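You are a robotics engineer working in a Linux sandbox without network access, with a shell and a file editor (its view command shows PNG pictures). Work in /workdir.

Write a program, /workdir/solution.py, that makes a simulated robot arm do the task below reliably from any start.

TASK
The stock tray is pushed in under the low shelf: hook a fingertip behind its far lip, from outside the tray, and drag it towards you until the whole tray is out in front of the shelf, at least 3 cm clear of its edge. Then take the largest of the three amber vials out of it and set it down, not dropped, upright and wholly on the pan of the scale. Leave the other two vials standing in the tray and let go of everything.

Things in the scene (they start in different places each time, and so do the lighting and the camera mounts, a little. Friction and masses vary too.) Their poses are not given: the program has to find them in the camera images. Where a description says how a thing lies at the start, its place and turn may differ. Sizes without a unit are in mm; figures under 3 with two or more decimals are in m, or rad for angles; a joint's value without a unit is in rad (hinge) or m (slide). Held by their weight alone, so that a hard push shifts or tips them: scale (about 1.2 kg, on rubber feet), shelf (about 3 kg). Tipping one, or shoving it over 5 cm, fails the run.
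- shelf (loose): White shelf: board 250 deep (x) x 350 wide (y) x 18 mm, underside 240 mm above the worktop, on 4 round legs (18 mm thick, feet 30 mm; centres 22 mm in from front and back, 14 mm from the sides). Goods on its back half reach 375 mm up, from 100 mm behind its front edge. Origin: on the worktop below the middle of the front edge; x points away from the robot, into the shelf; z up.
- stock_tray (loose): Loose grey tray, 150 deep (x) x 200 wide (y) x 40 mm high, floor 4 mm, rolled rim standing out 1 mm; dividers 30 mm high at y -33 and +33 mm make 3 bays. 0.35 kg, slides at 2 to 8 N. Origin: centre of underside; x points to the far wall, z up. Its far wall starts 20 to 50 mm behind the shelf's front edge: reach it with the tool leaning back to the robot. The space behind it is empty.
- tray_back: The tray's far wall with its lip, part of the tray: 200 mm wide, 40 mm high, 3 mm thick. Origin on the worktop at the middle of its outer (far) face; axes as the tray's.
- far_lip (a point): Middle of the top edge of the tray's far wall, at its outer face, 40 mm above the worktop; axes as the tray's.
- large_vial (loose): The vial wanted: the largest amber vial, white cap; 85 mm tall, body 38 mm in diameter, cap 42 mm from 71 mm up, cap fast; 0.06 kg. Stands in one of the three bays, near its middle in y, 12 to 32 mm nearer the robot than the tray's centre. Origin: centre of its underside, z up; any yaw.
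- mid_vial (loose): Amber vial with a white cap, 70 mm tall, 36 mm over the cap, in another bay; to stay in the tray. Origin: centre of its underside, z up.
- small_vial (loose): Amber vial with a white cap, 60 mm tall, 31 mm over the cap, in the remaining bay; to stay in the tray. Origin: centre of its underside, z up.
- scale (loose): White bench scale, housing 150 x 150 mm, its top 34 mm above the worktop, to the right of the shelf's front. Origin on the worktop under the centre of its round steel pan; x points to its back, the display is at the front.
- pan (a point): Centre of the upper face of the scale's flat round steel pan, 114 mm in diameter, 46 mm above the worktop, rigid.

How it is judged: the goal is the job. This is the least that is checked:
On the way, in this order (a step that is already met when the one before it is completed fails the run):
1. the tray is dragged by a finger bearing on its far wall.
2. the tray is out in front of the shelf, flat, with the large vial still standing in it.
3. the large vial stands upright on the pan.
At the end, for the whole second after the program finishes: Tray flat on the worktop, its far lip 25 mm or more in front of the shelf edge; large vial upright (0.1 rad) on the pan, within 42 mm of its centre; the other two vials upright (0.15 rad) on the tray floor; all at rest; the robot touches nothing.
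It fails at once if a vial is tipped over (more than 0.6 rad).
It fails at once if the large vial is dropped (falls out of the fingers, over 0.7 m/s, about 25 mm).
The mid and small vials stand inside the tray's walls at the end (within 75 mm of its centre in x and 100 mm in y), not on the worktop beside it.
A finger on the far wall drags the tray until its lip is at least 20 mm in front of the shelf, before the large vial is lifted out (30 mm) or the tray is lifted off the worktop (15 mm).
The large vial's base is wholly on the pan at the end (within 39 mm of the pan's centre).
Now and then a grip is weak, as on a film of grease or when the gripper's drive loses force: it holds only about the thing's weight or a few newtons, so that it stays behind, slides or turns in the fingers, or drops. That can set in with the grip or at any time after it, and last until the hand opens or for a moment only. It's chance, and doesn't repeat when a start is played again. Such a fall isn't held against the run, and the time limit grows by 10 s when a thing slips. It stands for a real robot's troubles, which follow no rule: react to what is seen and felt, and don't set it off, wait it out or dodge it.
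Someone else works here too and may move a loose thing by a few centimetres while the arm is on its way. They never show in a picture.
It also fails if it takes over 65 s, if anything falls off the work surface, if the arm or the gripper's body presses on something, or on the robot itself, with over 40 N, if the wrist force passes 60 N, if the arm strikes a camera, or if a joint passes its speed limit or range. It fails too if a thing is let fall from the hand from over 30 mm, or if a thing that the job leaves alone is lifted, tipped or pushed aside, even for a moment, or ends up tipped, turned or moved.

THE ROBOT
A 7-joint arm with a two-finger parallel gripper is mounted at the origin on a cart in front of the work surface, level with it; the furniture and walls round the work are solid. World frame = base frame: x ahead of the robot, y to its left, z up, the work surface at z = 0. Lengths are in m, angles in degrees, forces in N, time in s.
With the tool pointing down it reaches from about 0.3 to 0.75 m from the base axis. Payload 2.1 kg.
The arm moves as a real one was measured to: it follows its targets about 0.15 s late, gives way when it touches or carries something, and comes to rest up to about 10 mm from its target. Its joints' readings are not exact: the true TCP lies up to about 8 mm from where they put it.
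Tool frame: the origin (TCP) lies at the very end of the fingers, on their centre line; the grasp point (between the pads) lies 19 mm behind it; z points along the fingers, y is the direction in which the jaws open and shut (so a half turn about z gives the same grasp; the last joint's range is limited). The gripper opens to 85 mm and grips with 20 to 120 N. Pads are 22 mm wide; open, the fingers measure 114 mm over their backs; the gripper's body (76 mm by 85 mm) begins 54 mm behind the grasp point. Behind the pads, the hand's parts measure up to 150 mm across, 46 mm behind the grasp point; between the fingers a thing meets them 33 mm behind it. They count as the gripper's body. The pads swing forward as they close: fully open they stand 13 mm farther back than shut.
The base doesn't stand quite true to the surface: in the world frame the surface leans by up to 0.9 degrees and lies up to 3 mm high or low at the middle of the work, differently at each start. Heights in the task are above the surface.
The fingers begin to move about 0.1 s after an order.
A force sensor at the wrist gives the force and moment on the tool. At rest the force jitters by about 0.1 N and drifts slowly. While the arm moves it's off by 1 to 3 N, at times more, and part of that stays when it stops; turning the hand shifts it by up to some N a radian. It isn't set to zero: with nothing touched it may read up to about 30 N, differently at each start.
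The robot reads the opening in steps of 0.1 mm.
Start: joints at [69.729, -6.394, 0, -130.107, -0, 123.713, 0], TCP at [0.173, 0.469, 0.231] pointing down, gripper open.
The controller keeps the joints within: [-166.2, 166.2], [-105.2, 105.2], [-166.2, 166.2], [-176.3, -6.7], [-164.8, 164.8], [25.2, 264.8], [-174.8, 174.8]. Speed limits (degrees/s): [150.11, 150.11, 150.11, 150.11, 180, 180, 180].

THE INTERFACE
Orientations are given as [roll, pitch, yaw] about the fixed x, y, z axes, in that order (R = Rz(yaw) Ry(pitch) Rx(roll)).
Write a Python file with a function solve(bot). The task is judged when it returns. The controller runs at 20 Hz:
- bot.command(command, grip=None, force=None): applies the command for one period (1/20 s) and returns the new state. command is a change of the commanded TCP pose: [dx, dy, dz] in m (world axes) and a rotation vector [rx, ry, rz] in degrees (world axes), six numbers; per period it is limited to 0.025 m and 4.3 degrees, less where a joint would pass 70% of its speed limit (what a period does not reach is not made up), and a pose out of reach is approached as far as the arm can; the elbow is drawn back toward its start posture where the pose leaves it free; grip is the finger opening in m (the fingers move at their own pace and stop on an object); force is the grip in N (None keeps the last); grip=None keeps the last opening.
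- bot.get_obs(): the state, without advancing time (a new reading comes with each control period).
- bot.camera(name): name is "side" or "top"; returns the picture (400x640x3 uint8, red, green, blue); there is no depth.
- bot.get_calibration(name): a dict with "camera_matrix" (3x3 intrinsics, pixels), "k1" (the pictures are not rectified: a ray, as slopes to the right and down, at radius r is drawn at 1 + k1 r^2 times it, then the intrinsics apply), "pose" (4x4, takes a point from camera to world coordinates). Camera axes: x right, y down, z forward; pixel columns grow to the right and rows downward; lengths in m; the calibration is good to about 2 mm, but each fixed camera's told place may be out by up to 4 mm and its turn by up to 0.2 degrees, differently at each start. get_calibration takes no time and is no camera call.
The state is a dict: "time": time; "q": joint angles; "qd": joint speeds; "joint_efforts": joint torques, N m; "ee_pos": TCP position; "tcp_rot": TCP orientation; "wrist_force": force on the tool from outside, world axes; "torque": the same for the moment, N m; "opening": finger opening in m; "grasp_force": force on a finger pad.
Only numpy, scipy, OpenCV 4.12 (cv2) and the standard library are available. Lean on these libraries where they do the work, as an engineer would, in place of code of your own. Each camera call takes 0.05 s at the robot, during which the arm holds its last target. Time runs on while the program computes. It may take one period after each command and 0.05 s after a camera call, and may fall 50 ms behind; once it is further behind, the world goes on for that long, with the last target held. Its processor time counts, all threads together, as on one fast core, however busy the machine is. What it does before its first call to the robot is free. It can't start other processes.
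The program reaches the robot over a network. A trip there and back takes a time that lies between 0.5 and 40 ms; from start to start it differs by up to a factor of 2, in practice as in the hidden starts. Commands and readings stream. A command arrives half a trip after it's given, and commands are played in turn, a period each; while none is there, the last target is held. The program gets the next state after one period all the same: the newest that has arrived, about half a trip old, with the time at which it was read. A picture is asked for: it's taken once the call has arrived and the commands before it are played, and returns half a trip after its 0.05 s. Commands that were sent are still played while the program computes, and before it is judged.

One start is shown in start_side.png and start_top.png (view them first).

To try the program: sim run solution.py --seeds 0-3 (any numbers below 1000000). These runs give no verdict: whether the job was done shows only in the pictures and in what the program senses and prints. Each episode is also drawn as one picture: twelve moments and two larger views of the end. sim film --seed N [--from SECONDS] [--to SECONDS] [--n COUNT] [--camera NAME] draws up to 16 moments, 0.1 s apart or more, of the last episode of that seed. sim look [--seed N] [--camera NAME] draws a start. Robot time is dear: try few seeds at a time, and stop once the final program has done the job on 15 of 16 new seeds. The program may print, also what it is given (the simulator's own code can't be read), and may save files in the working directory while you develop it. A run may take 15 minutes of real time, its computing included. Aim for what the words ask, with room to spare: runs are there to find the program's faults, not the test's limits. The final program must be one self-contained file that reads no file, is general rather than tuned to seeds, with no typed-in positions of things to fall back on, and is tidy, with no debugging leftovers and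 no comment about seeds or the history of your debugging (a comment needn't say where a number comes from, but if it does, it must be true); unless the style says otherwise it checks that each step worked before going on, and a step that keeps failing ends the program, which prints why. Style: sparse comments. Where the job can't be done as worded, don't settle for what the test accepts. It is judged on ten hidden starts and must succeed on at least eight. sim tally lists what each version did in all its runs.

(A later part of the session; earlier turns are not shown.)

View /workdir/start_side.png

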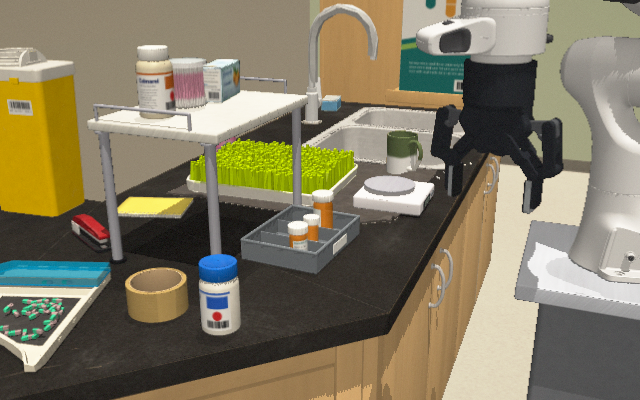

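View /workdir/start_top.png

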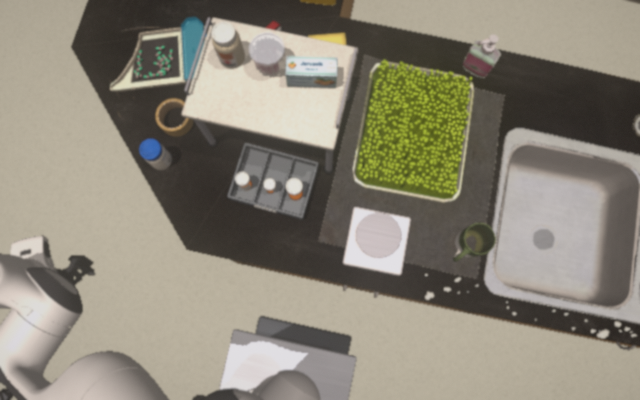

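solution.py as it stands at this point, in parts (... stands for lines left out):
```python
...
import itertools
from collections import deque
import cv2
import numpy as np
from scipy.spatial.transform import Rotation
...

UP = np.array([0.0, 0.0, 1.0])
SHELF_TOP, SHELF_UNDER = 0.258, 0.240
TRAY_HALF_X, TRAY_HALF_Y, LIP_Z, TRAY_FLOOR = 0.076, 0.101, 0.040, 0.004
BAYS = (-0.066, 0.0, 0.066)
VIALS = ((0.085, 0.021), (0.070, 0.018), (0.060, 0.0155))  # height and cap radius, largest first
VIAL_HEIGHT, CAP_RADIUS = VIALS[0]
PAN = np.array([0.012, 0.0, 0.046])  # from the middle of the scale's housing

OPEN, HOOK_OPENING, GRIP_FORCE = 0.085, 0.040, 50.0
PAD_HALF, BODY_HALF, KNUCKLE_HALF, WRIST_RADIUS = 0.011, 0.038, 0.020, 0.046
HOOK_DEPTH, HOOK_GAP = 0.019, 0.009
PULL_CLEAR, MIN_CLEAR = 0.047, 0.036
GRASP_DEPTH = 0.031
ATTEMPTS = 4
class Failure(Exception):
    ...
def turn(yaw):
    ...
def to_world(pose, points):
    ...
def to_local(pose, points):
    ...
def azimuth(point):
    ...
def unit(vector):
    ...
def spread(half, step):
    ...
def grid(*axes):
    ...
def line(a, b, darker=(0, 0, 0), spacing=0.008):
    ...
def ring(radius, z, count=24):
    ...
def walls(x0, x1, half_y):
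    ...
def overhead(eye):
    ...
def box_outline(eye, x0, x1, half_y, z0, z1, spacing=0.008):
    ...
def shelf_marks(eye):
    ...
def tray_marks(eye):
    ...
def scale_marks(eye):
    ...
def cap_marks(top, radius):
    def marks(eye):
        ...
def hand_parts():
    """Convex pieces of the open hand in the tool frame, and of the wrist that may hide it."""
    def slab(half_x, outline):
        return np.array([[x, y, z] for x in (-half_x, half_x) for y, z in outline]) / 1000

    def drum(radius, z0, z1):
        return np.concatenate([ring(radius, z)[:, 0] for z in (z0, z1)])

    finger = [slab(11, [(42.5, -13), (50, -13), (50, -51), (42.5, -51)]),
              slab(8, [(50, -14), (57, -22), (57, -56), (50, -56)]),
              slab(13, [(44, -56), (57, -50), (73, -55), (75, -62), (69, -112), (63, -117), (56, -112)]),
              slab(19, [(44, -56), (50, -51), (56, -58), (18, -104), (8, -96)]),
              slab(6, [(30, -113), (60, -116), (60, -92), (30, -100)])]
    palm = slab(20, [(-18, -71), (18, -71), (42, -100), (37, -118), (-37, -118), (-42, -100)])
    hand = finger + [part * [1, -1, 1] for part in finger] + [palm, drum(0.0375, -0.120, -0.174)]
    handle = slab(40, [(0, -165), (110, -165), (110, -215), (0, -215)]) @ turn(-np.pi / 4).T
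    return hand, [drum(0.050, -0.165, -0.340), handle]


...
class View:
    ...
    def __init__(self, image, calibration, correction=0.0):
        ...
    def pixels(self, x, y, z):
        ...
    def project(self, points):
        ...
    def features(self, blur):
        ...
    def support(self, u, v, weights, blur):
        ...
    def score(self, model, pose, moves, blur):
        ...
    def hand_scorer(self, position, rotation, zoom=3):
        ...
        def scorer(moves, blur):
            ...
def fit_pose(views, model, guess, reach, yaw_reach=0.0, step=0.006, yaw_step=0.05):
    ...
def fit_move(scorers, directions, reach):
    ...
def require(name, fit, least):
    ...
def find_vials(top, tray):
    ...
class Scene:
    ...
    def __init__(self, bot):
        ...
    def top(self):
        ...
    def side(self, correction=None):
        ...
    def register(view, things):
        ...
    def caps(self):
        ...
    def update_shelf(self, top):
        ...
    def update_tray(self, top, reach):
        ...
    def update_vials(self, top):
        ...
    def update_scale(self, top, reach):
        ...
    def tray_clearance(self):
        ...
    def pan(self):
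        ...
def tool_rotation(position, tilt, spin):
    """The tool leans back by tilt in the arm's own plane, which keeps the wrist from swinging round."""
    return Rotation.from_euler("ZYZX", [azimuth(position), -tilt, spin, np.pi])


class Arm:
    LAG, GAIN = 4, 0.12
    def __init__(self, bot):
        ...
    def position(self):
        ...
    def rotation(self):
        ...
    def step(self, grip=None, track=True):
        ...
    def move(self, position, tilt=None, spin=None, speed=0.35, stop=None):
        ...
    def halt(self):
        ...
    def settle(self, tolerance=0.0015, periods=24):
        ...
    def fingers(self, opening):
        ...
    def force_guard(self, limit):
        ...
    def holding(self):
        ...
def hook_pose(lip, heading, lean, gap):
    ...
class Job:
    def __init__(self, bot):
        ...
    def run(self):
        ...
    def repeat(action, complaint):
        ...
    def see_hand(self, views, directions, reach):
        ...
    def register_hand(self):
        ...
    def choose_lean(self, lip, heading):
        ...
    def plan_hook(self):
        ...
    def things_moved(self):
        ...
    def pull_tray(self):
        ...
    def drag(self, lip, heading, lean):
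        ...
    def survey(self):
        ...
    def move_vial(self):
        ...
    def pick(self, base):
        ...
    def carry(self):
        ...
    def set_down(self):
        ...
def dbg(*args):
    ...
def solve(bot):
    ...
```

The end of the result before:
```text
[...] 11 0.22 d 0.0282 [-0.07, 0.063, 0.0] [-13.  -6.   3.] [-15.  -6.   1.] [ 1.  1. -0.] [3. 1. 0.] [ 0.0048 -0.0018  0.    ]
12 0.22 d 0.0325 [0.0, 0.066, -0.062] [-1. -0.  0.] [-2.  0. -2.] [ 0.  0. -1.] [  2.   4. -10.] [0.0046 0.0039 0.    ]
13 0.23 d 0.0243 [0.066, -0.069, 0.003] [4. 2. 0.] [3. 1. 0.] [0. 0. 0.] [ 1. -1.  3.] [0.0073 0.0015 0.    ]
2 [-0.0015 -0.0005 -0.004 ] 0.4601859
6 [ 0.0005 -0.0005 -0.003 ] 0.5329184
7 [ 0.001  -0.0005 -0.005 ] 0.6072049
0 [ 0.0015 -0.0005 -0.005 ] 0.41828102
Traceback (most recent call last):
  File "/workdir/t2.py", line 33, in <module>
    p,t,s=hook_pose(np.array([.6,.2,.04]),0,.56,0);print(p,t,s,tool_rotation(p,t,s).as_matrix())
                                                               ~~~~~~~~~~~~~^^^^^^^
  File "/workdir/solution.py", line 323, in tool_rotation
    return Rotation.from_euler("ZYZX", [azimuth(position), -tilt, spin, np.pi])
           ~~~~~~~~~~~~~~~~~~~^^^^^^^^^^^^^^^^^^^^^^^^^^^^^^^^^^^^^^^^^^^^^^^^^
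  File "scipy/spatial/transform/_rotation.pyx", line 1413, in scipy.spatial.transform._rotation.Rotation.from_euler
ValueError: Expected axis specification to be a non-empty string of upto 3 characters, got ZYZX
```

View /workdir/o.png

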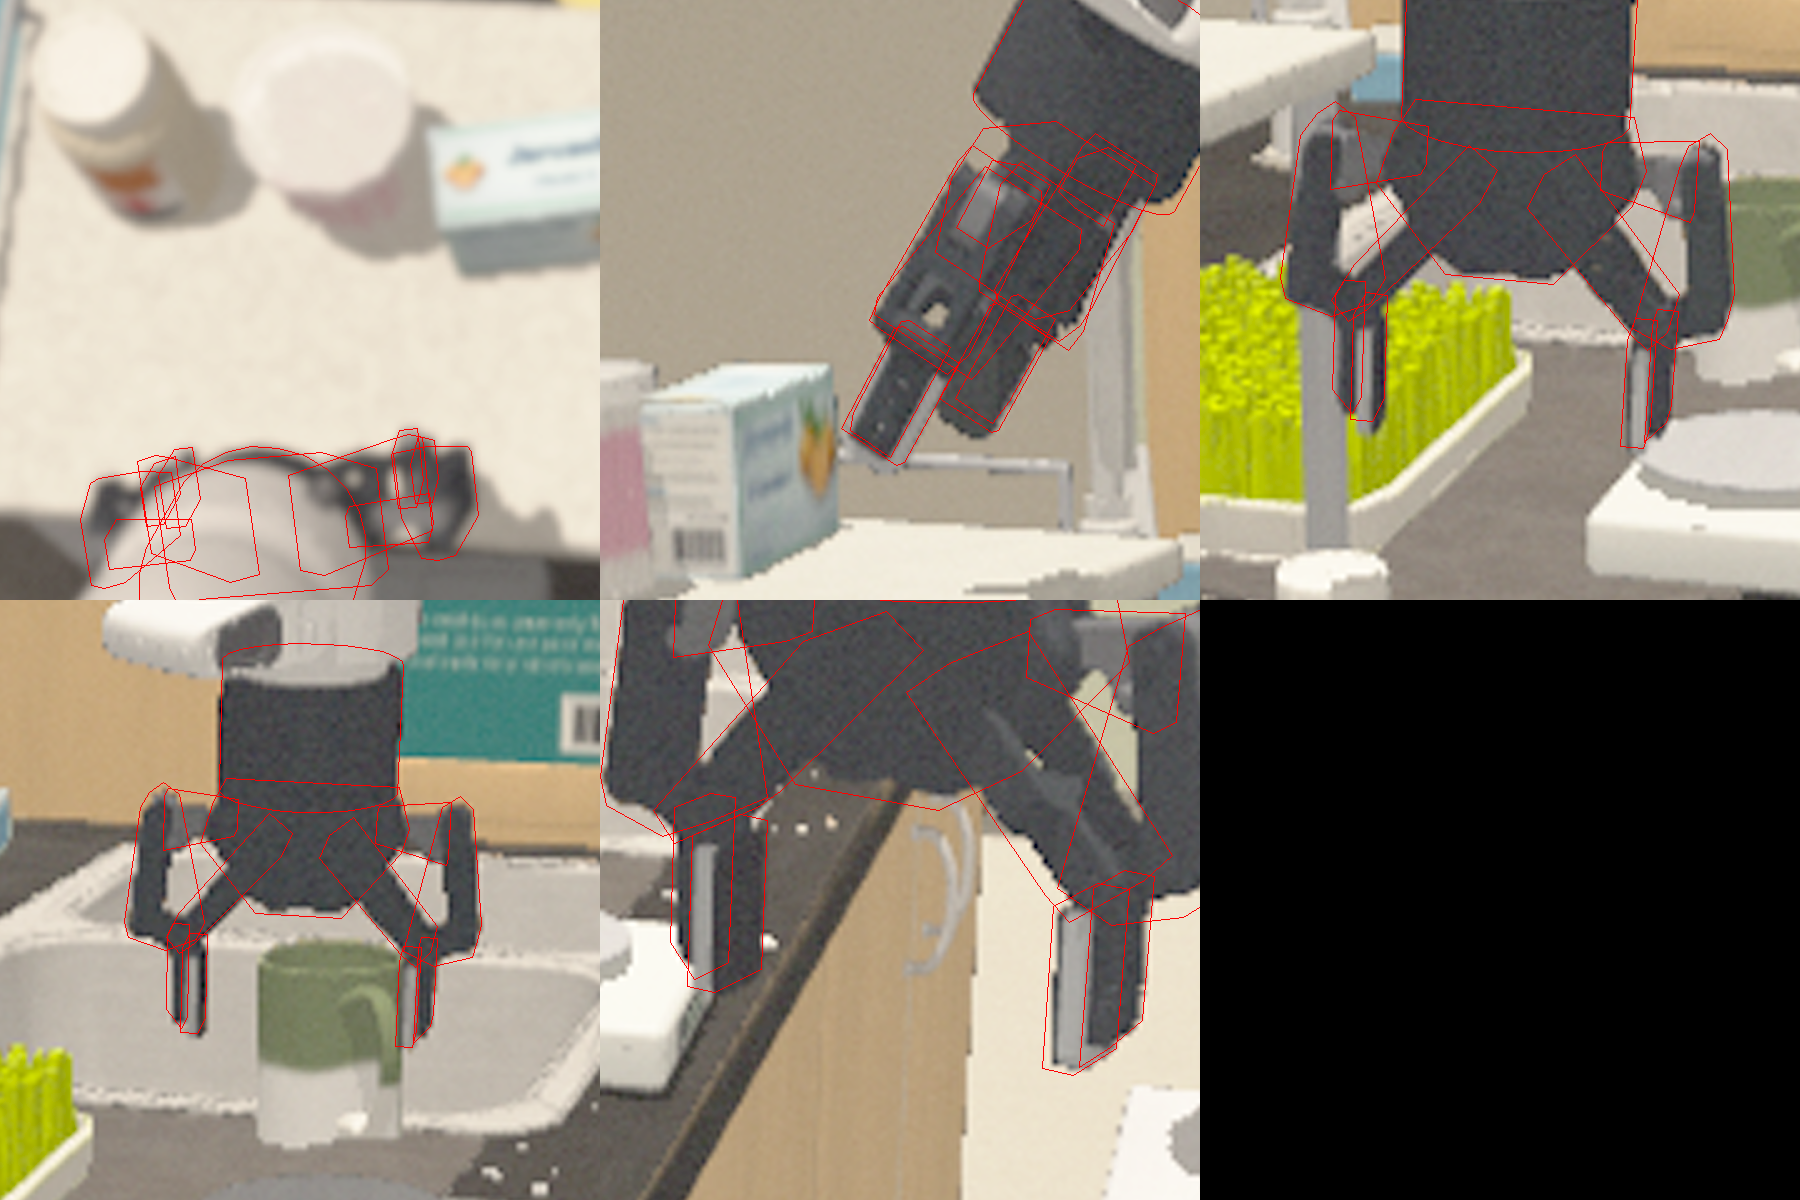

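```bash
cd /workdir; python - <<'E'
s=open('solution.py').read()
s=s.replace('''Rotation.from_euler("ZYZX", [azimuth(position), -tilt, spin, np.pi])''','''Rotation.from_euler("ZYZ", [azimuth(position), -tilt, spin]) * Rotation.from_euler("x", np.pi)''')
s=s.replace("(69, -112), (63, -117), (56, -112)","(69, -110), (63, -114), (57, -110)").replace("drum(0.0375, -0.120","drum(0.0375, -0.117").replace("slab(6, [(30, -113), (60, -116)","slab(6, [(30, -111), (60, -112)").replace("PAN = np.array([0.012","PAN = np.array([0.011")
open('solution.py','w').write(s)
E
cat > dbgtail.py <<'E'

import pickle as _pk
np.set_printoptions(precision=4,suppress=True,linewidth=220)
_B=[None]
def dbg(*a):
    out=[]
    for x in a:
        if isinstance(x,Arm):
            s=x.state;out.append(f"[err {(1000*(s['ee_pos']-x.goal)).round(1)} off {(1000*x.offset).round(1)} q {s['q'].round()} F {s['wrist_force'].round(1)} op {s['opening']:.4f} gf {s['grasp_force']:.1f} rot {np.degrees((x.rotation()*x.sent_rotation.inv()).magnitude()):.1f}]")
        elif isinstance(x,list) and x and isinstance(x[0],View): pass
        elif isinstance(x,(float,np.floating)): out.append(f"{x:.4f}")
        else: out.append(str(x))
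    print(f"{_B[0].get_obs()['time']:.1f}",*out)
class _Rec:
    def __init__(s,b): s.b=b;s.log=[];s.pics=[]
    def command(s,*a):
        o=s.b.command(*a);s.log.append((a,o));return o
    def get_obs(s): return s.b.get_obs()
    def get_calibration(s,n): return s.b.get_calibration(n)
    def camera(s,n):
        i=s.b.camera(n);s.pics.append((n,i,s.b.get_obs()));return i
_solve=solve
def solve(bot):
    r=_Rec(bot);_B[0]=r
    try: _solve(r)
    finally:
        cal={n:bot.get_calibration(n) for n in('top','side')}
        k=int(abs(cal['top']['pose'][0,3])*1e8);print('KEY',k)
        _pk.dump((r.log,r.pics,cal),open(f'/workdir/runs/k{k}.pkl','wb'))
E
mkdir -p runs; cat > go.sh <<'E'
cat solution.py dbgtail.py $2 > dev.py; sim run dev.py --seeds $1 > log.txt; grep -v KEY log.txt
awk '/^seed [0-9]*:/{s=$2;sub(":","",s)} /KEY/{print "mv runs/k"$2".pkl runs/r"s".pkl"}' log.txt | sh
E
python t2.py | tail -8; sh go.sh 0
```

```text
2 [-0.002   0.     -0.0035] 0.4472989
6 [ 0.0005  0.     -0.0025] 0.5444759
7 [ 0.001  0.    -0.004] 0.62837297
0 [ 0.0015  0.     -0.002 ] 0.4497711
[0.6208 0.2038 0.0275] 0.5832750130677105 2.8741869943701444 [[-0.8473 -0.0912  0.5233]
 [ 0.      0.9851  0.1718]
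 [-0.5312  0.1455 -0.8347]]
[180.       0.      69.7525]
seed 0: ran (40.18 s, 0.8 s of it while the program computed)
  peaks (forces smoothed over 0.04 s; joint_speed as a share of its limit): {'wrist_N': 10.62, 'joint_speed': 0.73}
  printed:
    4.8 hand [err [8.  0.2 0.5] off [0. 0. 0.] q [  38.  -14.  -22. -139.  -15.  161. -149.] F [  2.    5.4 -13.7] op 0.0854 gf 0.0 rot 1.0] [-0.004  -0.0015 -0.0035] 0.5055
    4.8 room 33.0000 [0.0114 0.0085 0.0371 0.0352] 0.0376
    8.5 recheck [0. 0. 0.] [0. 0. 0.] 0.2810
    12.9 hooked [err [ 3.4  1.2 -2.9] off [-4.  -1.5 -3.5] q [  22.   33.   -1. -128.   -2.  195. -159.] F [  1.6   4.8 -13.5] op 0.0400 gf 0.0 rot 1.4]
    16.1 dragged [err [-1.8  0.2  3.7] off [-4.  -1.5 -3.5] q [  23.   28.    1. -146.   -0.  211. -158.] F [ 5.9  5.4 -4.1] op 0.0400 gf 4.4 rot 1.7]
    21.0 pulled 0.0398 [ 0.4389  0.2372 -0.0374] [ 0.5556  0.1921 -0.0774] [array([0.4225, 0.1712, 0.    ]), array([0.4286, 0.3003, 0.    ]), array([0.4157, 0.2404, 0.    ])]
    23.8 hand [err [1.  1.3 0.3] off [-4.  -1.5 -3.5] q [  25.   -3.   -3. -143.   -0.  140.  -64.] F [  2.5   7.2 -12.2] op 0.0850 gf 0.0 rot 1.0] [0.0045 0.     0.0005] 0.5523
    23.8 cap [-0.002   0.0052] 0.5250
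    26.3 atgrasp [err [ 2.9  1.2 -2.6] off [ 0.5 -1.5 -3. ] q [  24.    7.   -2. -145.   -0.  151.  -64.] F [  3.1   7.3 -12.2] op 0.0850 gf 0.0 rot 1.3]
    26.9 closed [err [ 3.2  1.5 -0.4] off [ 0.5 -1.5 -3. ] q [  24.    6.   -2. -145.   -0.  151.  -64.] F [  3.    7.4 -12.6] op 0.0392 gf 50.2 rot 1.1]
    31.6 scale [-0.0016  0.      0.008 ] 0.5345
    33.6 touch False [ 0.0006 -0.0004  0.002 ] [err [ 0.7 -0.4  0.2] off [ 0.5 -1.5 -3. ] q [ -11.   -2.   -7. -146.   -3.  144. -104.] F [  3.5   7.2 -11.7] op 0.0391 gf 50.7 rot 1.4]
    done: the tray is out and the large vial stands on the pan
seed 0 drawn, picture: /workdir/pics/film_16_0.png
1 run
```

View /workdir/pics/film_16_0.png

```bash
cd /workdir; sim film --seed 0 --from 11 --to 18 --n 9; cat > tr.py <<'E'
import pickle,sys,numpy as np
log,pics,cal=pickle.load(open(f'runs/r{sys.argv[1]}.pkl','rb'))
np.set_printoptions(precision=1,suppress=True,linewidth=200)
c=log[0][1]['ee_pos'].copy();k=0
for a,o in log:
    c=c+a[0][:3]
    if float(sys.argv[2])<=o['time']<=float(sys.argv[3]):
        k+=1
        if k%int(sys.argv[4])==0: print(f"{o['time']:.2f}",1000*c,1000*o['ee_pos'],o['wrist_force'],f"{o['opening']:.4f} {o['grasp_force']:.1f}",o['q'][4:])
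E
python tr.py 0 8.5 17 3; python tr.py 0 24 35 3
```

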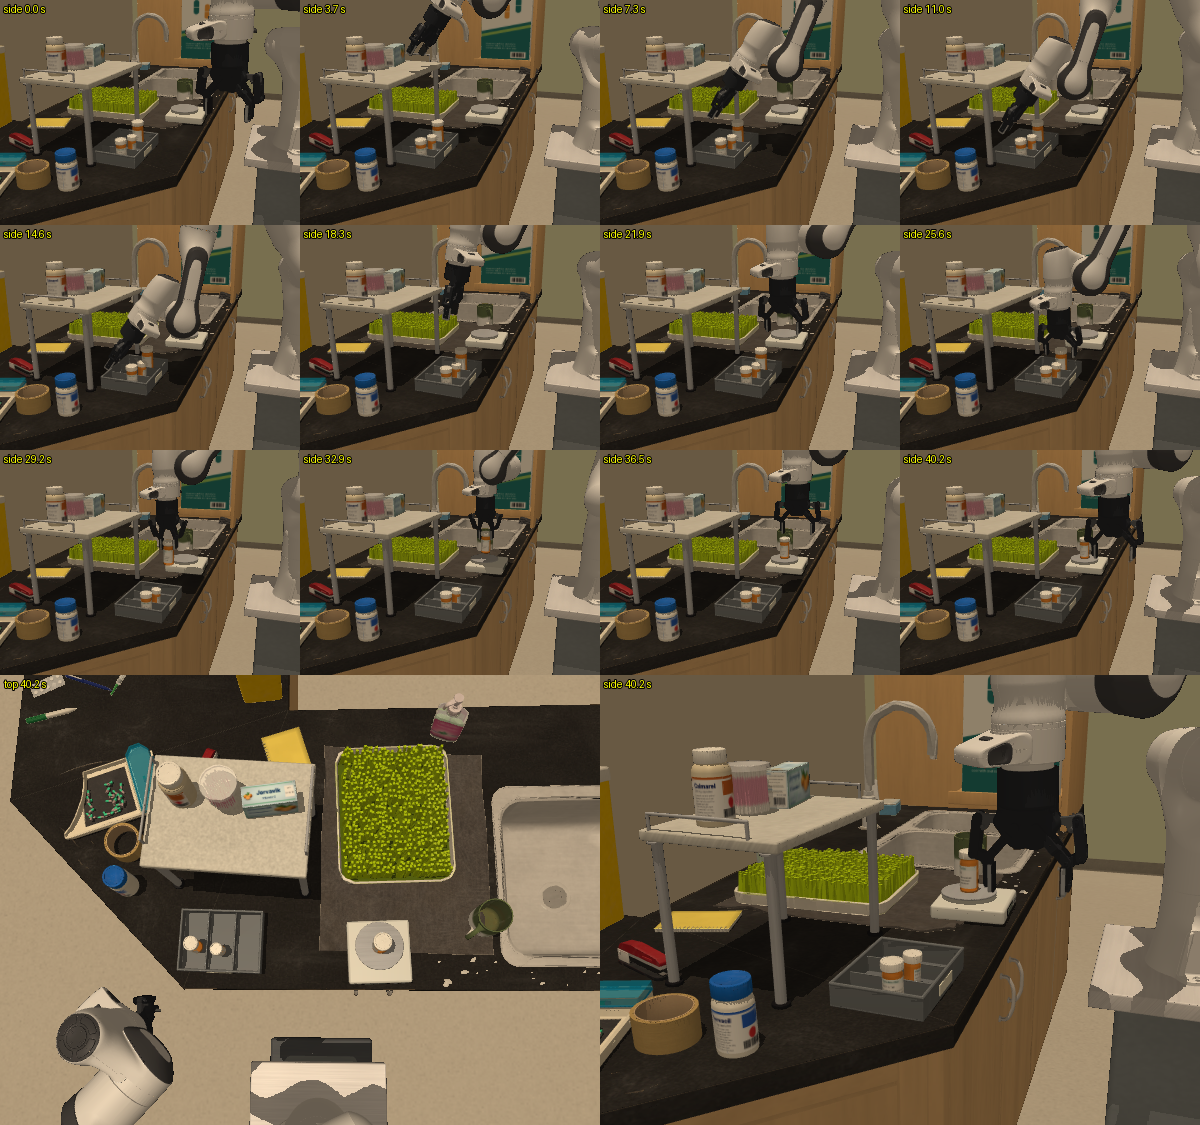

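```text
picture: /workdir/pics/part_0_0.png
8.67 [572.2 215.5 125.7] [568.1 214.5 126.9] [  1.6   4.9 -13.4] 0.0400 0.0 [  -1.9  189.8 -158.4]
8.82 [579.2 218.2 115.7] [568.  214.5 126.8] [  1.6   5.  -13.5] 0.0400 0.0 [  -1.9  189.8 -158.4]
8.97 [590.1 222.2 100.3] [567.3 214.3 123.8] [  0.9   4.2 -12.3] 0.0400 0.0 [  -1.9  189.8 -158.5]
9.12 [602.1 227.5  83.5] [570.9 215.7 112.3] [  0.6   4.3 -12.4] 0.0400 0.0 [  -1.9  190.2 -158.5]
9.27 [612.3 232.3  69.6] [582.  220.   94.9] [  2.    4.7 -13.3] 0.0400 0.0 [  -1.9  191.2 -158.5]
9.42 [618.9 235.2  61.7] [594.3 225.5  77.1] [  1.7   4.9 -13.2] 0.0400 0.0 [  -1.8  192.3 -158.5]
9.57 [621.6 235.8  61.4] [604.3 229.9  65. ] [  2.    4.8 -13.9] 0.0400 0.0 [  -1.8  193.  -158.5]
9.72 [621.9 235.3  63.5] [610.8 232.1  62.2] [  1.4   4.9 -14.1] 0.0400 0.0 [  -1.8  193.1 -158.5]
9.87 [620.3 234.2  65.7] [613.8 232.7  64.5] [  1.6   4.9 -13.5] 0.0400 0.0 [  -1.7  193.1 -158.5]
10.02 [617.9 233.1  67.3] [614.3 232.2  64.8] [  1.4   4.9 -13.4] 0.0400 0.0 [  -1.7  193.1 -158.5]
10.17 [615.4 232.   68.8] [614.4 232.   64.8] [  1.3   5.1 -13.3] 0.0400 0.0 [  -1.7  193.1 -158.5]
10.32 [612.9 231.1  70.3] [614.5 232.   65.3] [  1.6   4.8 -13.5] 0.0400 0.0 [  -1.7  193.3 -158.5]
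10.47 [610.5 230.2  71.6] [612.9 231.3  66.1] [  1.9   5.2 -13.6] 0.0400 0.0 [  -1.7  193.4 -158.5]
10.62 [608.9 229.6  72.5] [610.4 230.4  67.7] [  1.8   4.7 -13.5] 0.0400 0.0 [  -1.7  193.5 -158.5]
10.77 [608.6 229.5  72.1] [608.2 229.6  69.2] [  1.4   4.8 -13.3] 0.0400 0.0 [  -1.7  193.5 -158.5]
10.92 [611.  230.5  68.3] [606.8 229.   69.6] [  1.7   4.9 -13.3] 0.0400 0.0 [  -1.7  193.5 -158.5]
11.07 [615.7 232.2  61.6] [606.4 228.9  69.3] [  1.7   5.  -13.6] 0.0400 0.0 [  -1.7  193.5 -158.5]
11.22 [622.3 234.8  52.1] [605.9 228.8  67.9] [  1.1   5.2 -13.5] 0.0400 0.0 [  -1.7  193.5 -158.5]
11.37 [629.8 237.8  42.3] [606.9 229.3  60.8] [  1.    4.5 -13.1] 0.0400 0.0 [  -1.7  193.5 -158.5]
11.52 [636.2 240.7  34.2] [613.1 231.7  50.3] [  1.3   4.6 -13.8] 0.0400 0.0 [  -1.7  193.6 -158.5]
11.67 [640.8 242.6  30. ] [620.7 234.9  40.2] [  1.5   4.5 -13.2] 0.0400 0.0 [  -1.7  193.8 -158.5]
11.82 [642.7 243.1  30. ] [627.2 237.5  33.6] [  1.3   4.6 -13.6] 0.0400 0.0 [  -1.6  193.9 -158.5]
11.97 [642.7 242.8  31.3] [631.7 239.1  32.4] [  1.8   4.9 -13.8] 0.0400 0.0 [  -1.6  193.9 -158.5]
12.12 [641.5 242.2  32.6] [633.5 239.6  33.8] [  1.7   4.9 -13.4] 0.0400 0.0 [  -1.6  193.9 -158.5]
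12.27 [639.9 241.4  33.5] [633.7 239.4  33.8] [  1.4   4.8 -13.6] 0.0400 0.0 [  -1.6  193.9 -158.5]
12.42 [638.2 240.8  34.5] [633.8 239.3  33.9] [  1.3   5.  -13.6] 0.0400 0.0 [  -1.6  193.9 -158.5]
12.57 [636.5 240.1  35.4] [633.9 239.3  34.1] [  1.5   5.2 -13.5] 0.0400 0.0 [  -1.6  194.  -158.5]
12.72 [634.8 239.5  36.2] [633.6 239.2  34.1] [  1.5   4.9 -13.5] 0.0400 0.0 [  -1.6  194.2 -158.5]
12.87 [633.2 238.9  37.1] [632.8 238.9  33.6] [  1.5   4.9 -13.4] 0.0400 0.0 [  -1.6  194.5 -158.5]
13.02 [631.5 238.5  38.1] [632.  238.5  33.4] [  1.8   4.7 -13.5] 0.0400 0.0 [  -1.6  194.8 -158.5]
13.17 [627.8 238.3  38.8] [631.  238.2  34.2] [  1.7   5.  -13.3] 0.0400 0.0 [  -1.6  194.9 -158.5]
13.32 [622.2 238.4  39. ] [628.3 238.   35.1] [  1.9   4.7 -13.4] 0.0400 0.0 [  -1.6  195.2 -158.5]
13.47 [615.1 238.6  38.6] [623.4 238.   35.3] [  1.4   5.1 -13.1] 0.0400 0.0 [  -1.5  195.7 -158.5]
13.62 [607.2 239.   37.9] [616.9 238.3  34.8] [  2.8   5.2 -14. ] 0.0400 0.5 [  -1.4  196.5 -158.5]
13.77 [599.  239.4  37. ] [611.  238.3  34.8] [  3.4   4.9 -12.8] 0.0400 0.8 [  -1.4  197.5 -158.5]
13.92 [591.2 239.9  36. ] [603.9 238.7  34.8] [  3.2   4.5 -12.8] 0.0400 1.0 [  -1.3  198.6 -158.5]
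14.07 [584.7 240.3  34.8] [596.3 239.1  34.8] [  3.7   5.4 -11.7] 0.0400 1.2 [  -1.3  199.7 -158.5]
14.22 [580.6 240.6  33.6] [589.5 239.3  34.8] [  3.9   4.8 -11.6] 0.0400 1.4 [  -1.2  200.6 -158.5]
14.37 [579.2 240.8  32.5] [584.8 239.5  34.8] [  3.7   4.9 -10.9] 0.0400 1.6 [  -1.2  201.3 -158.5]
14.52 [577.8 241.   31.3] [582.8 239.6  34.8] [  4.    5.  -10.4] 0.0400 1.8 [  -1.2  201.7 -158.5]
14.67 [573.4 241.4  30.2] [582.3 239.7  34.8] [  4.4   4.8 -10. ] 0.0400 2.0 [  -1.2  201.9 -158.5]
14.82 [566.  241.8  29.1] [580.4 239.9  34.8] [ 4.8  4.7 -8.5] 0.0400 2.6 [  -1.1  202.6 -158.5]
14.97 [556.2 242.4  28. ] [575.8 240.7  35. ] [ 5.1  4.4 -7.3] 0.0400 3.1 [  -0.9  203.8 -158.5]
15.12 [545.4 242.7  26.8] [567.8 241.7  35.1] [ 5.5  4.7 -6.4] 0.0400 3.4 [  -0.7  205.3 -158.5]
15.27 [535.7 242.8  25.6] [557.8 242.7  35.2] [ 5.5  4.8 -6. ] 0.0400 3.7 [  -0.4  206.9 -158.5]
15.42 [528.7 242.6  24.3] [548.  243.1  35.3] [ 5.3  4.6 -4.6] 0.0400 4.0 [  -0.2  208.5 -158.5]
15.57 [525.4 242.3  23.1] [540.3 243.   35.4] [ 5.8  4.8 -4.6] 0.0400 4.2 [  -0.1  209.8 -158.5]
15.72 [525.2 242.1  21.8] [536.1 242.6  35.4] [ 5.9  5.3 -4. ] 0.0400 4.3 [  -0.1  210.6 -158.3]
15.87 [525.8 242.   20.5] [535.3 242.5  35.5] [ 5.9  5.6 -4.3] 0.0400 4.3 [  -0.1  210.8 -158.2]
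16.02 [526.4 242.   19.1] [535.3 242.4  35.5] [ 5.8  5.4 -4.1] 0.0400 4.3 [  -0.1  210.8 -158.2]
16.17 [527.3 241.9  18.1] [535.3 242.5  35.5] [ 5.8  5.3 -3.9] 0.0400 4.4 [  -0.1  210.8 -158.2]
16.32 [530.8 241.7  20.3] [535.3 242.5  35.5] [ 5.8  5.3 -3.9] 0.0400 4.4 [  -0.1  210.8 -158.1]
16.47 [534.6 241.6  23. ] [535.4 242.5  35.6] [ 4.2  4.7 -3.9] 0.0400 3.8 [  -0.1  210.8 -158.1]
16.62 [535.  240.7  26.2] [535.7 242.5  35.8] [ 3.   5.  -6.5] 0.0400 2.5 [  -0.1  210.8 -157.9]
16.77 [527.8 236.5  39.5] [535.9 242.4  35.9] [ 2.6  5.4 -8. ] 0.0400 2.0 [  -0.1  210.8 -157.8]
16.92 [513.1 229.3  61.3] [534.7 241.4  37.4] [  3.6   5.6 -14.8] 0.0400 0.5 [  -0.1  210.8 -157.6]
24.13 [424.6 170.  118.4] [423.6 172.6 127. ] [  3.3   7.6 -12.1] 0.0850 0.0 [ -0.4 140.2 -64.1]
24.28 [425.2 170.2 107.3] [419.7 170.9 123.8] [  3.6   7.6 -11.8] 0.0850 0.0 [ -0.4 140.2 -64.1]
24.43 [427.  171.1  93.3] [416.9 169.5 117.3] [  2.7   7.1 -11.4] 0.0850 0.0 [ -0.4 141.2 -64.1]
24.58 [429.1 172.3  79. ] [417.2 169.3 104.5] [  2.9   7.4 -11.3] 0.0850 0.0 [ -0.4 143.2 -64.1]
24.73 [430.6 173.4  66.2] [418.9 170.   88.7] [  2.4   7.2 -12.2] 0.0850 0.0 [ -0.4 145.7 -64.1]
24.88 [431.5 174.3  57.4] [420.  170.7  73.8] [  3.2   7.8 -12.3] 0.0850 0.0 [ -0.4 148.  -64.1]
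25.03 [432.1 175.   53.4] [421.  171.5  63.3] [  3.2   7.3 -13.1] 0.0850 0.0 [ -0.4 149.6 -64.1]
25.18 [432.3 175.3  53.8] [422.5 172.5  58.2] [  3.    7.2 -12.5] 0.0850 0.0 [ -0.4 150.4 -64.1]
25.33 [432.  175.3  55.1] [423.7 173.3  57.6] [  2.7   7.3 -12.1] 0.0850 0.0 [ -0.4 150.5 -64.1]
25.48 [431.2 175.   56.2] [424.7 173.9  58.3] [  3.1   7.5 -12.1] 0.0850 0.0 [ -0.4 150.5 -64.1]
25.63 [430.2 174.6  57.1] [424.8 173.9  58.4] [  3.    7.3 -12.1] 0.0850 0.0 [ -0.4 150.5 -64.1]
25.78 [429.1 174.1  58.1] [424.8 174.   58.4] [  3.1   7.4 -12.2] 0.0850 0.0 [ -0.4 150.5 -64.1]
25.93 [428.1 173.7  59. ] [424.8 173.9  58.4] [  3.1   7.3 -12.1] 0.0850 0.0 [ -0.4 150.5 -64.1]
26.08 [427.1 173.2  59.9] [424.8 173.9  58.4] [  3.    7.4 -12.1] 0.0850 0.0 [ -0.4 150.5 -64.1]
26.23 [426.1 172.8  60.9] [424.8 173.9  58.4] [  3.    7.3 -12.2] 0.0850 0.0 [ -0.4 150.5 -64.1]
26.38 [425.4 172.5  61.5] [424.9 174.   58.6] [  2.9   7.1 -12.3] 0.0850 0.0 [ -0.4 150.5 -64.1]
26.53 [425.4 172.5  61.5] [425.2 174.1  59.3] [  3.1   7.4 -12.3] 0.0783 0.0 [ -0.4 150.5 -64.1]
26.68 [425.4 172.5  61.5] [425.  174.   59.7] [  2.9   7.4 -12.2] 0.0573 0.0 [ -0.4 150.5 -64.1]
26.83 [425.4 172.5  61.5] [425.2 174.2  60.3] [  3.    7.5 -12.4] 0.0392 50.2 [ -0.4 150.5 -64.1]
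26.98 [424.7 172.2  63. ] [424.5 173.9  60.2] [  2.8   7.2 -13.1] 0.0392 50.2 [ -0.4 150.5 -64.1]
27.13 [424.1 171.9  70.5] [424.2 173.8  60.2] [  3.1   7.4 -13. ] 0.0392 49.8 [ -0.4 150.5 -64.1]
27.28 [423.6 171.6  83.9] [426.1 174.7  63.8] [  3.3   7.3 -13.7] 0.0403 4.0 [ -0.4 150.5 -64.1]
27.43 [422.4 171.1 102.1] [428.2 175.8  74.2] [  3.1   7.1 -13.3] 0.0391 50.6 [ -0.4 149.6 -64.1]
27.58 [421.1 170.4 121.9] [427.6 175.8  91.7] [  3.2   8.  -13.2] 0.0391 50.6 [ -0.4 147.2 -64.1]
27.73 [420.3 169.8 140.1] [425.7 175.1 113.1] [  3.1   7.3 -13.1] 0.0391 50.6 [ -0.4 144.  -64.1]
27.88 [420.4 169.6 153.8] [423.3 174.2 133.7] [  3.1   7.  -12.8] 0.0391 50.6 [ -0.4 141.  -64.1]
28.03 [421.3 169.7 161.5] [422.  173.5 149.8] [  3.4   7.6 -12.1] 0.0391 50.6 [ -0.4 138.5 -64.1]
28.18 [422.5 170.  162.8] [421.7 173.2 159.2] [  2.9   7.4 -12.7] 0.0391 50.6 [ -0.4 136.9 -64.1]
28.43 [423.6 166.2 160.6] [421.9 172.9 161.8] [  3.    7.4 -12.9] 0.0391 50.6 [ -0.4 136.3 -64.1]
28.57 [424.6 154.2 158.3] [422.4 171.2 161.8] [  3.3   7.9 -13. ] 0.0391 50.6 [ -0.4 136.3 -64.4]
28.73 [425.3 133.4 155.7] [423.8 162.5 160.3] [  2.7   8.5 -12.4] 0.0391 50.6 [ -0.5 136.3 -65.4]
28.88 [425.4 105.3 153.5] [425.1 143.  155.7] [  1.7   7.4 -13. ] 0.0391 50.6 [ -0.8 136.3 -67.5]
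29.02 [424.9  72.3 152.5] [426.5 114.6 150.8] [  3.8   9.1 -12.3] 0.0391 50.6 [ -1.3 136.3 -70.4]
29.18 [423.9  36.7 152.3] [426.7  81.  149. ] [  3.9   6.8 -13.2] 0.0391 50.6 [ -2.  136.3 -73.8]
29.32 [422.9   0.2 151.9] [425.7  45.  149.8] [  3.9   7.1 -12. ] 0.0391 50.6 [ -2.8 136.3 -77.6]
29.48 [422.4 -35.6 150.5] [423.5   8.  150.6] [  3.3   8.  -13.1] 0.0391 50.6 [ -3.7 136.3 -81.7]
29.62 [422.6 -69.1 148.5] [421.  -28.2 150.4] [  2.5   8.3 -14. ] 0.0391 50.6 [ -4.4 136.3 -85.9]
29.77 [423.7 -98.5 146.3] [417.5 -61.5 149.8] [  2.7   8.3 -12.3] 0.0391 50.6 [ -4.8 136.3 -90. ]
29.93 [ 426.1 -122.7  143.9] [415.  -90.  150.1] [  3.7   7.9 -13.7] 0.0391 50.6 [ -4.8 136.8 -94. ]
30.07 [ 428.8 -140.5  141.2] [ 415.4 -114.4  150.2] [  3.1   7.  -12.4] 0.0391 50.6 [ -4.8 137.3 -97.5]
30.23 [ 431.3 -150.1  138.8] [ 417.9 -134.1  147.9] [  3.3   7.2 -13. ] 0.0391 50.6 [  -4.8  137.7 -100.2]
30.38 [ 432.7 -151.   137.5] [ 420.7 -147.   144. ] [  3.4   7.2 -13.4] 0.0391 50.6 [  -4.8  138.1 -101.9]
30.52 [ 433.2 -148.8  137.6] [ 422.9 -151.7  141. ] [  3.1   6.8 -12.9] 0.0391 50.6 [  -4.8  138.3 -102.7]
30.68 [ 433.1 -146.2  138.5] [ 424.5 -149.2  140.3] [  2.7   7.3 -12.7] 0.0391 50.6 [  -4.7  138.3 -102.8]
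30.82 [ 432.3 -144.7  139.4] [ 425.7 -146.3  140.6] [  3.1   7.5 -12.7] 0.0391 50.6 [  -4.6  138.3 -102.8]
30.98 [ 431.3 -144.1  140.2] [ 426.1 -145.3  140.8] [  2.8   7.3 -12.7] 0.0391 50.6 [  -4.5  138.3 -102.9]
31.12 [ 430.1 -143.6  141. ] [ 426.2 -145.3  141. ] [  3.    7.2 -12.8] 0.0391 50.6 [  -4.5  138.3 -103. ]
31.27 [ 428.9 -143.1  141.7] [ 426.2 -145.5  141.1] [  3.1   7.4 -13. ] 0.0391 50.6 [  -4.4  138.3 -103. ]
31.43 [ 427.8 -142.5  142.4] [ 426.2 -145.5  141.3] [  3.    7.2 -12.9] 0.0391 50.6 [  -4.4  138.3 -103. ]
31.67 [ 426.6 -141.9  142.9] [ 426.3 -145.4  141.5] [  3.    7.3 -12.9] 0.0391 50.6 [  -4.3  138.3 -103.1]
31.82 [ 425.4 -141.4  142.8] [ 426.1 -145.4  141.3] [  3.2   7.3 -12.7] 0.0391 50.6 [  -4.3  138.3 -103.1]
31.97 [ 424.3 -140.9  142. ] [ 425.4 -145.   140.9] [  3.    7.3 -12.8] 0.0391 50.6 [  -4.2  138.3 -103.2]
32.12 [ 423.6 -140.6  140.4] [ 424.  -144.4  140.3] [  3.    7.4 -12.7] 0.0391 50.6 [  -4.1  138.3 -103.2]
32.27 [ 423.4 -140.5  137.7] [ 422.3 -143.7  139.3] [  3.2   7.3 -12.9] 0.0391 50.6 [  -4.   138.3 -103.3]
32.42 [ 423.9 -140.7  134.2] [ 420.5 -143.   137.8] [  3.    7.4 -12.6] 0.0391 50.6 [  -3.9  138.3 -103.4]
32.57 [ 425.  -141.1  129.6] [ 418.9 -142.3  136.3] [  3.1   7.3 -12.6] 0.0391 50.6 [  -3.8  138.4 -103.5]
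32.72 [ 426.5 -141.8  124. ] [ 418.1 -141.9  134.6] [  3.2   7.4 -12.4] 0.0391 50.6 [  -3.6  138.9 -103.6]
32.87 [ 428.3 -142.5  117.6] [ 418.3 -141.9  131.2] [  3.1   7.2 -12.7] 0.0391 50.6 [  -3.5  139.7 -103.8]
33.02 [ 429.8 -143.2  111.1] [ 419.5 -142.4  125. ] [  2.9   7.3 -12.8] 0.0391 50.6 [  -3.2  140.8 -103.9]
33.17 [ 430.9 -143.7  105.5] [ 420.8 -143.   117.4] [  3.6   7.7 -12.7] 0.0391 50.6 [  -3.   142.  -104.1]
33.32 [ 431.5 -143.9  101.2] [ 421.8 -143.5  110.8] [  3.3   7.5 -12.8] 0.0391 50.6 [  -2.8  143.  -104.2]
33.47 [ 431.8 -144.1   97.6] [ 422.6 -143.8  106.1] [  2.9   7.6 -12.7] 0.0391 50.6 [  -2.7  143.8 -104.3]
33.62 [ 431.7 -144.1   99.1] [ 423.7 -144.5  104.9] [ 2.   7.4 -7.4] 0.0391 51.1 [  -2.6  144.2 -104.4]
33.77 [ 431.7 -144.1   99.1] [ 423.7 -144.5  104.7] [  3.2   7.4 -12.2] 0.0462 0.0 [  -2.6  144.2 -104.4]
33.92 [ 431.7 -144.1   99.1] [ 423.7 -144.2  104.1] [  3.    7.3 -12. ] 0.0680 0.0 [  -2.6  144.3 -104.4]
34.07 [ 431.7 -144.1   99.1] [ 423.7 -144.3  104. ] [  2.9   7.3 -12.2] 0.0849 0.0 [  -2.6  144.3 -104.4]
34.22 [ 431.5 -144.   101.5] [ 423.7 -144.3  104. ] [  2.9   7.4 -12.1] 0.0850 0.0 [  -2.6  144.3 -104.4]
34.37 [ 431.3 -143.9  112.8] [ 423.8 -144.3  104. ] [  2.8   7.3 -12.2] 0.0850 0.0 [  -2.6  144.3 -104.4]
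34.52 [ 430.8 -143.7  132.7] [ 428.  -145.6  107.4] [  3.2   8.  -12.6] 0.0850 0.0 [  -2.6  144.3 -104.4]
34.67 [ 428.5 -142.9  157.2] [ 434.5 -147.6  120.7] [  3.3   7.5 -12.6] 0.0850 0.0 [  -2.6  143.2 -104.4]
34.82 [ 425.9 -141.7  181. ] [ 435.6 -147.6  145.6] [  3.5   8.2 -12.3] 0.0850 0.0 [  -2.6  139.5 -104.4]
34.97 [ 423.1 -140.6  199.8] [ 432.5 -146.   173.7] [  2.8   6.4 -12.3] 0.0850 0.0 [  -2.6  135.1 -104.4]
```

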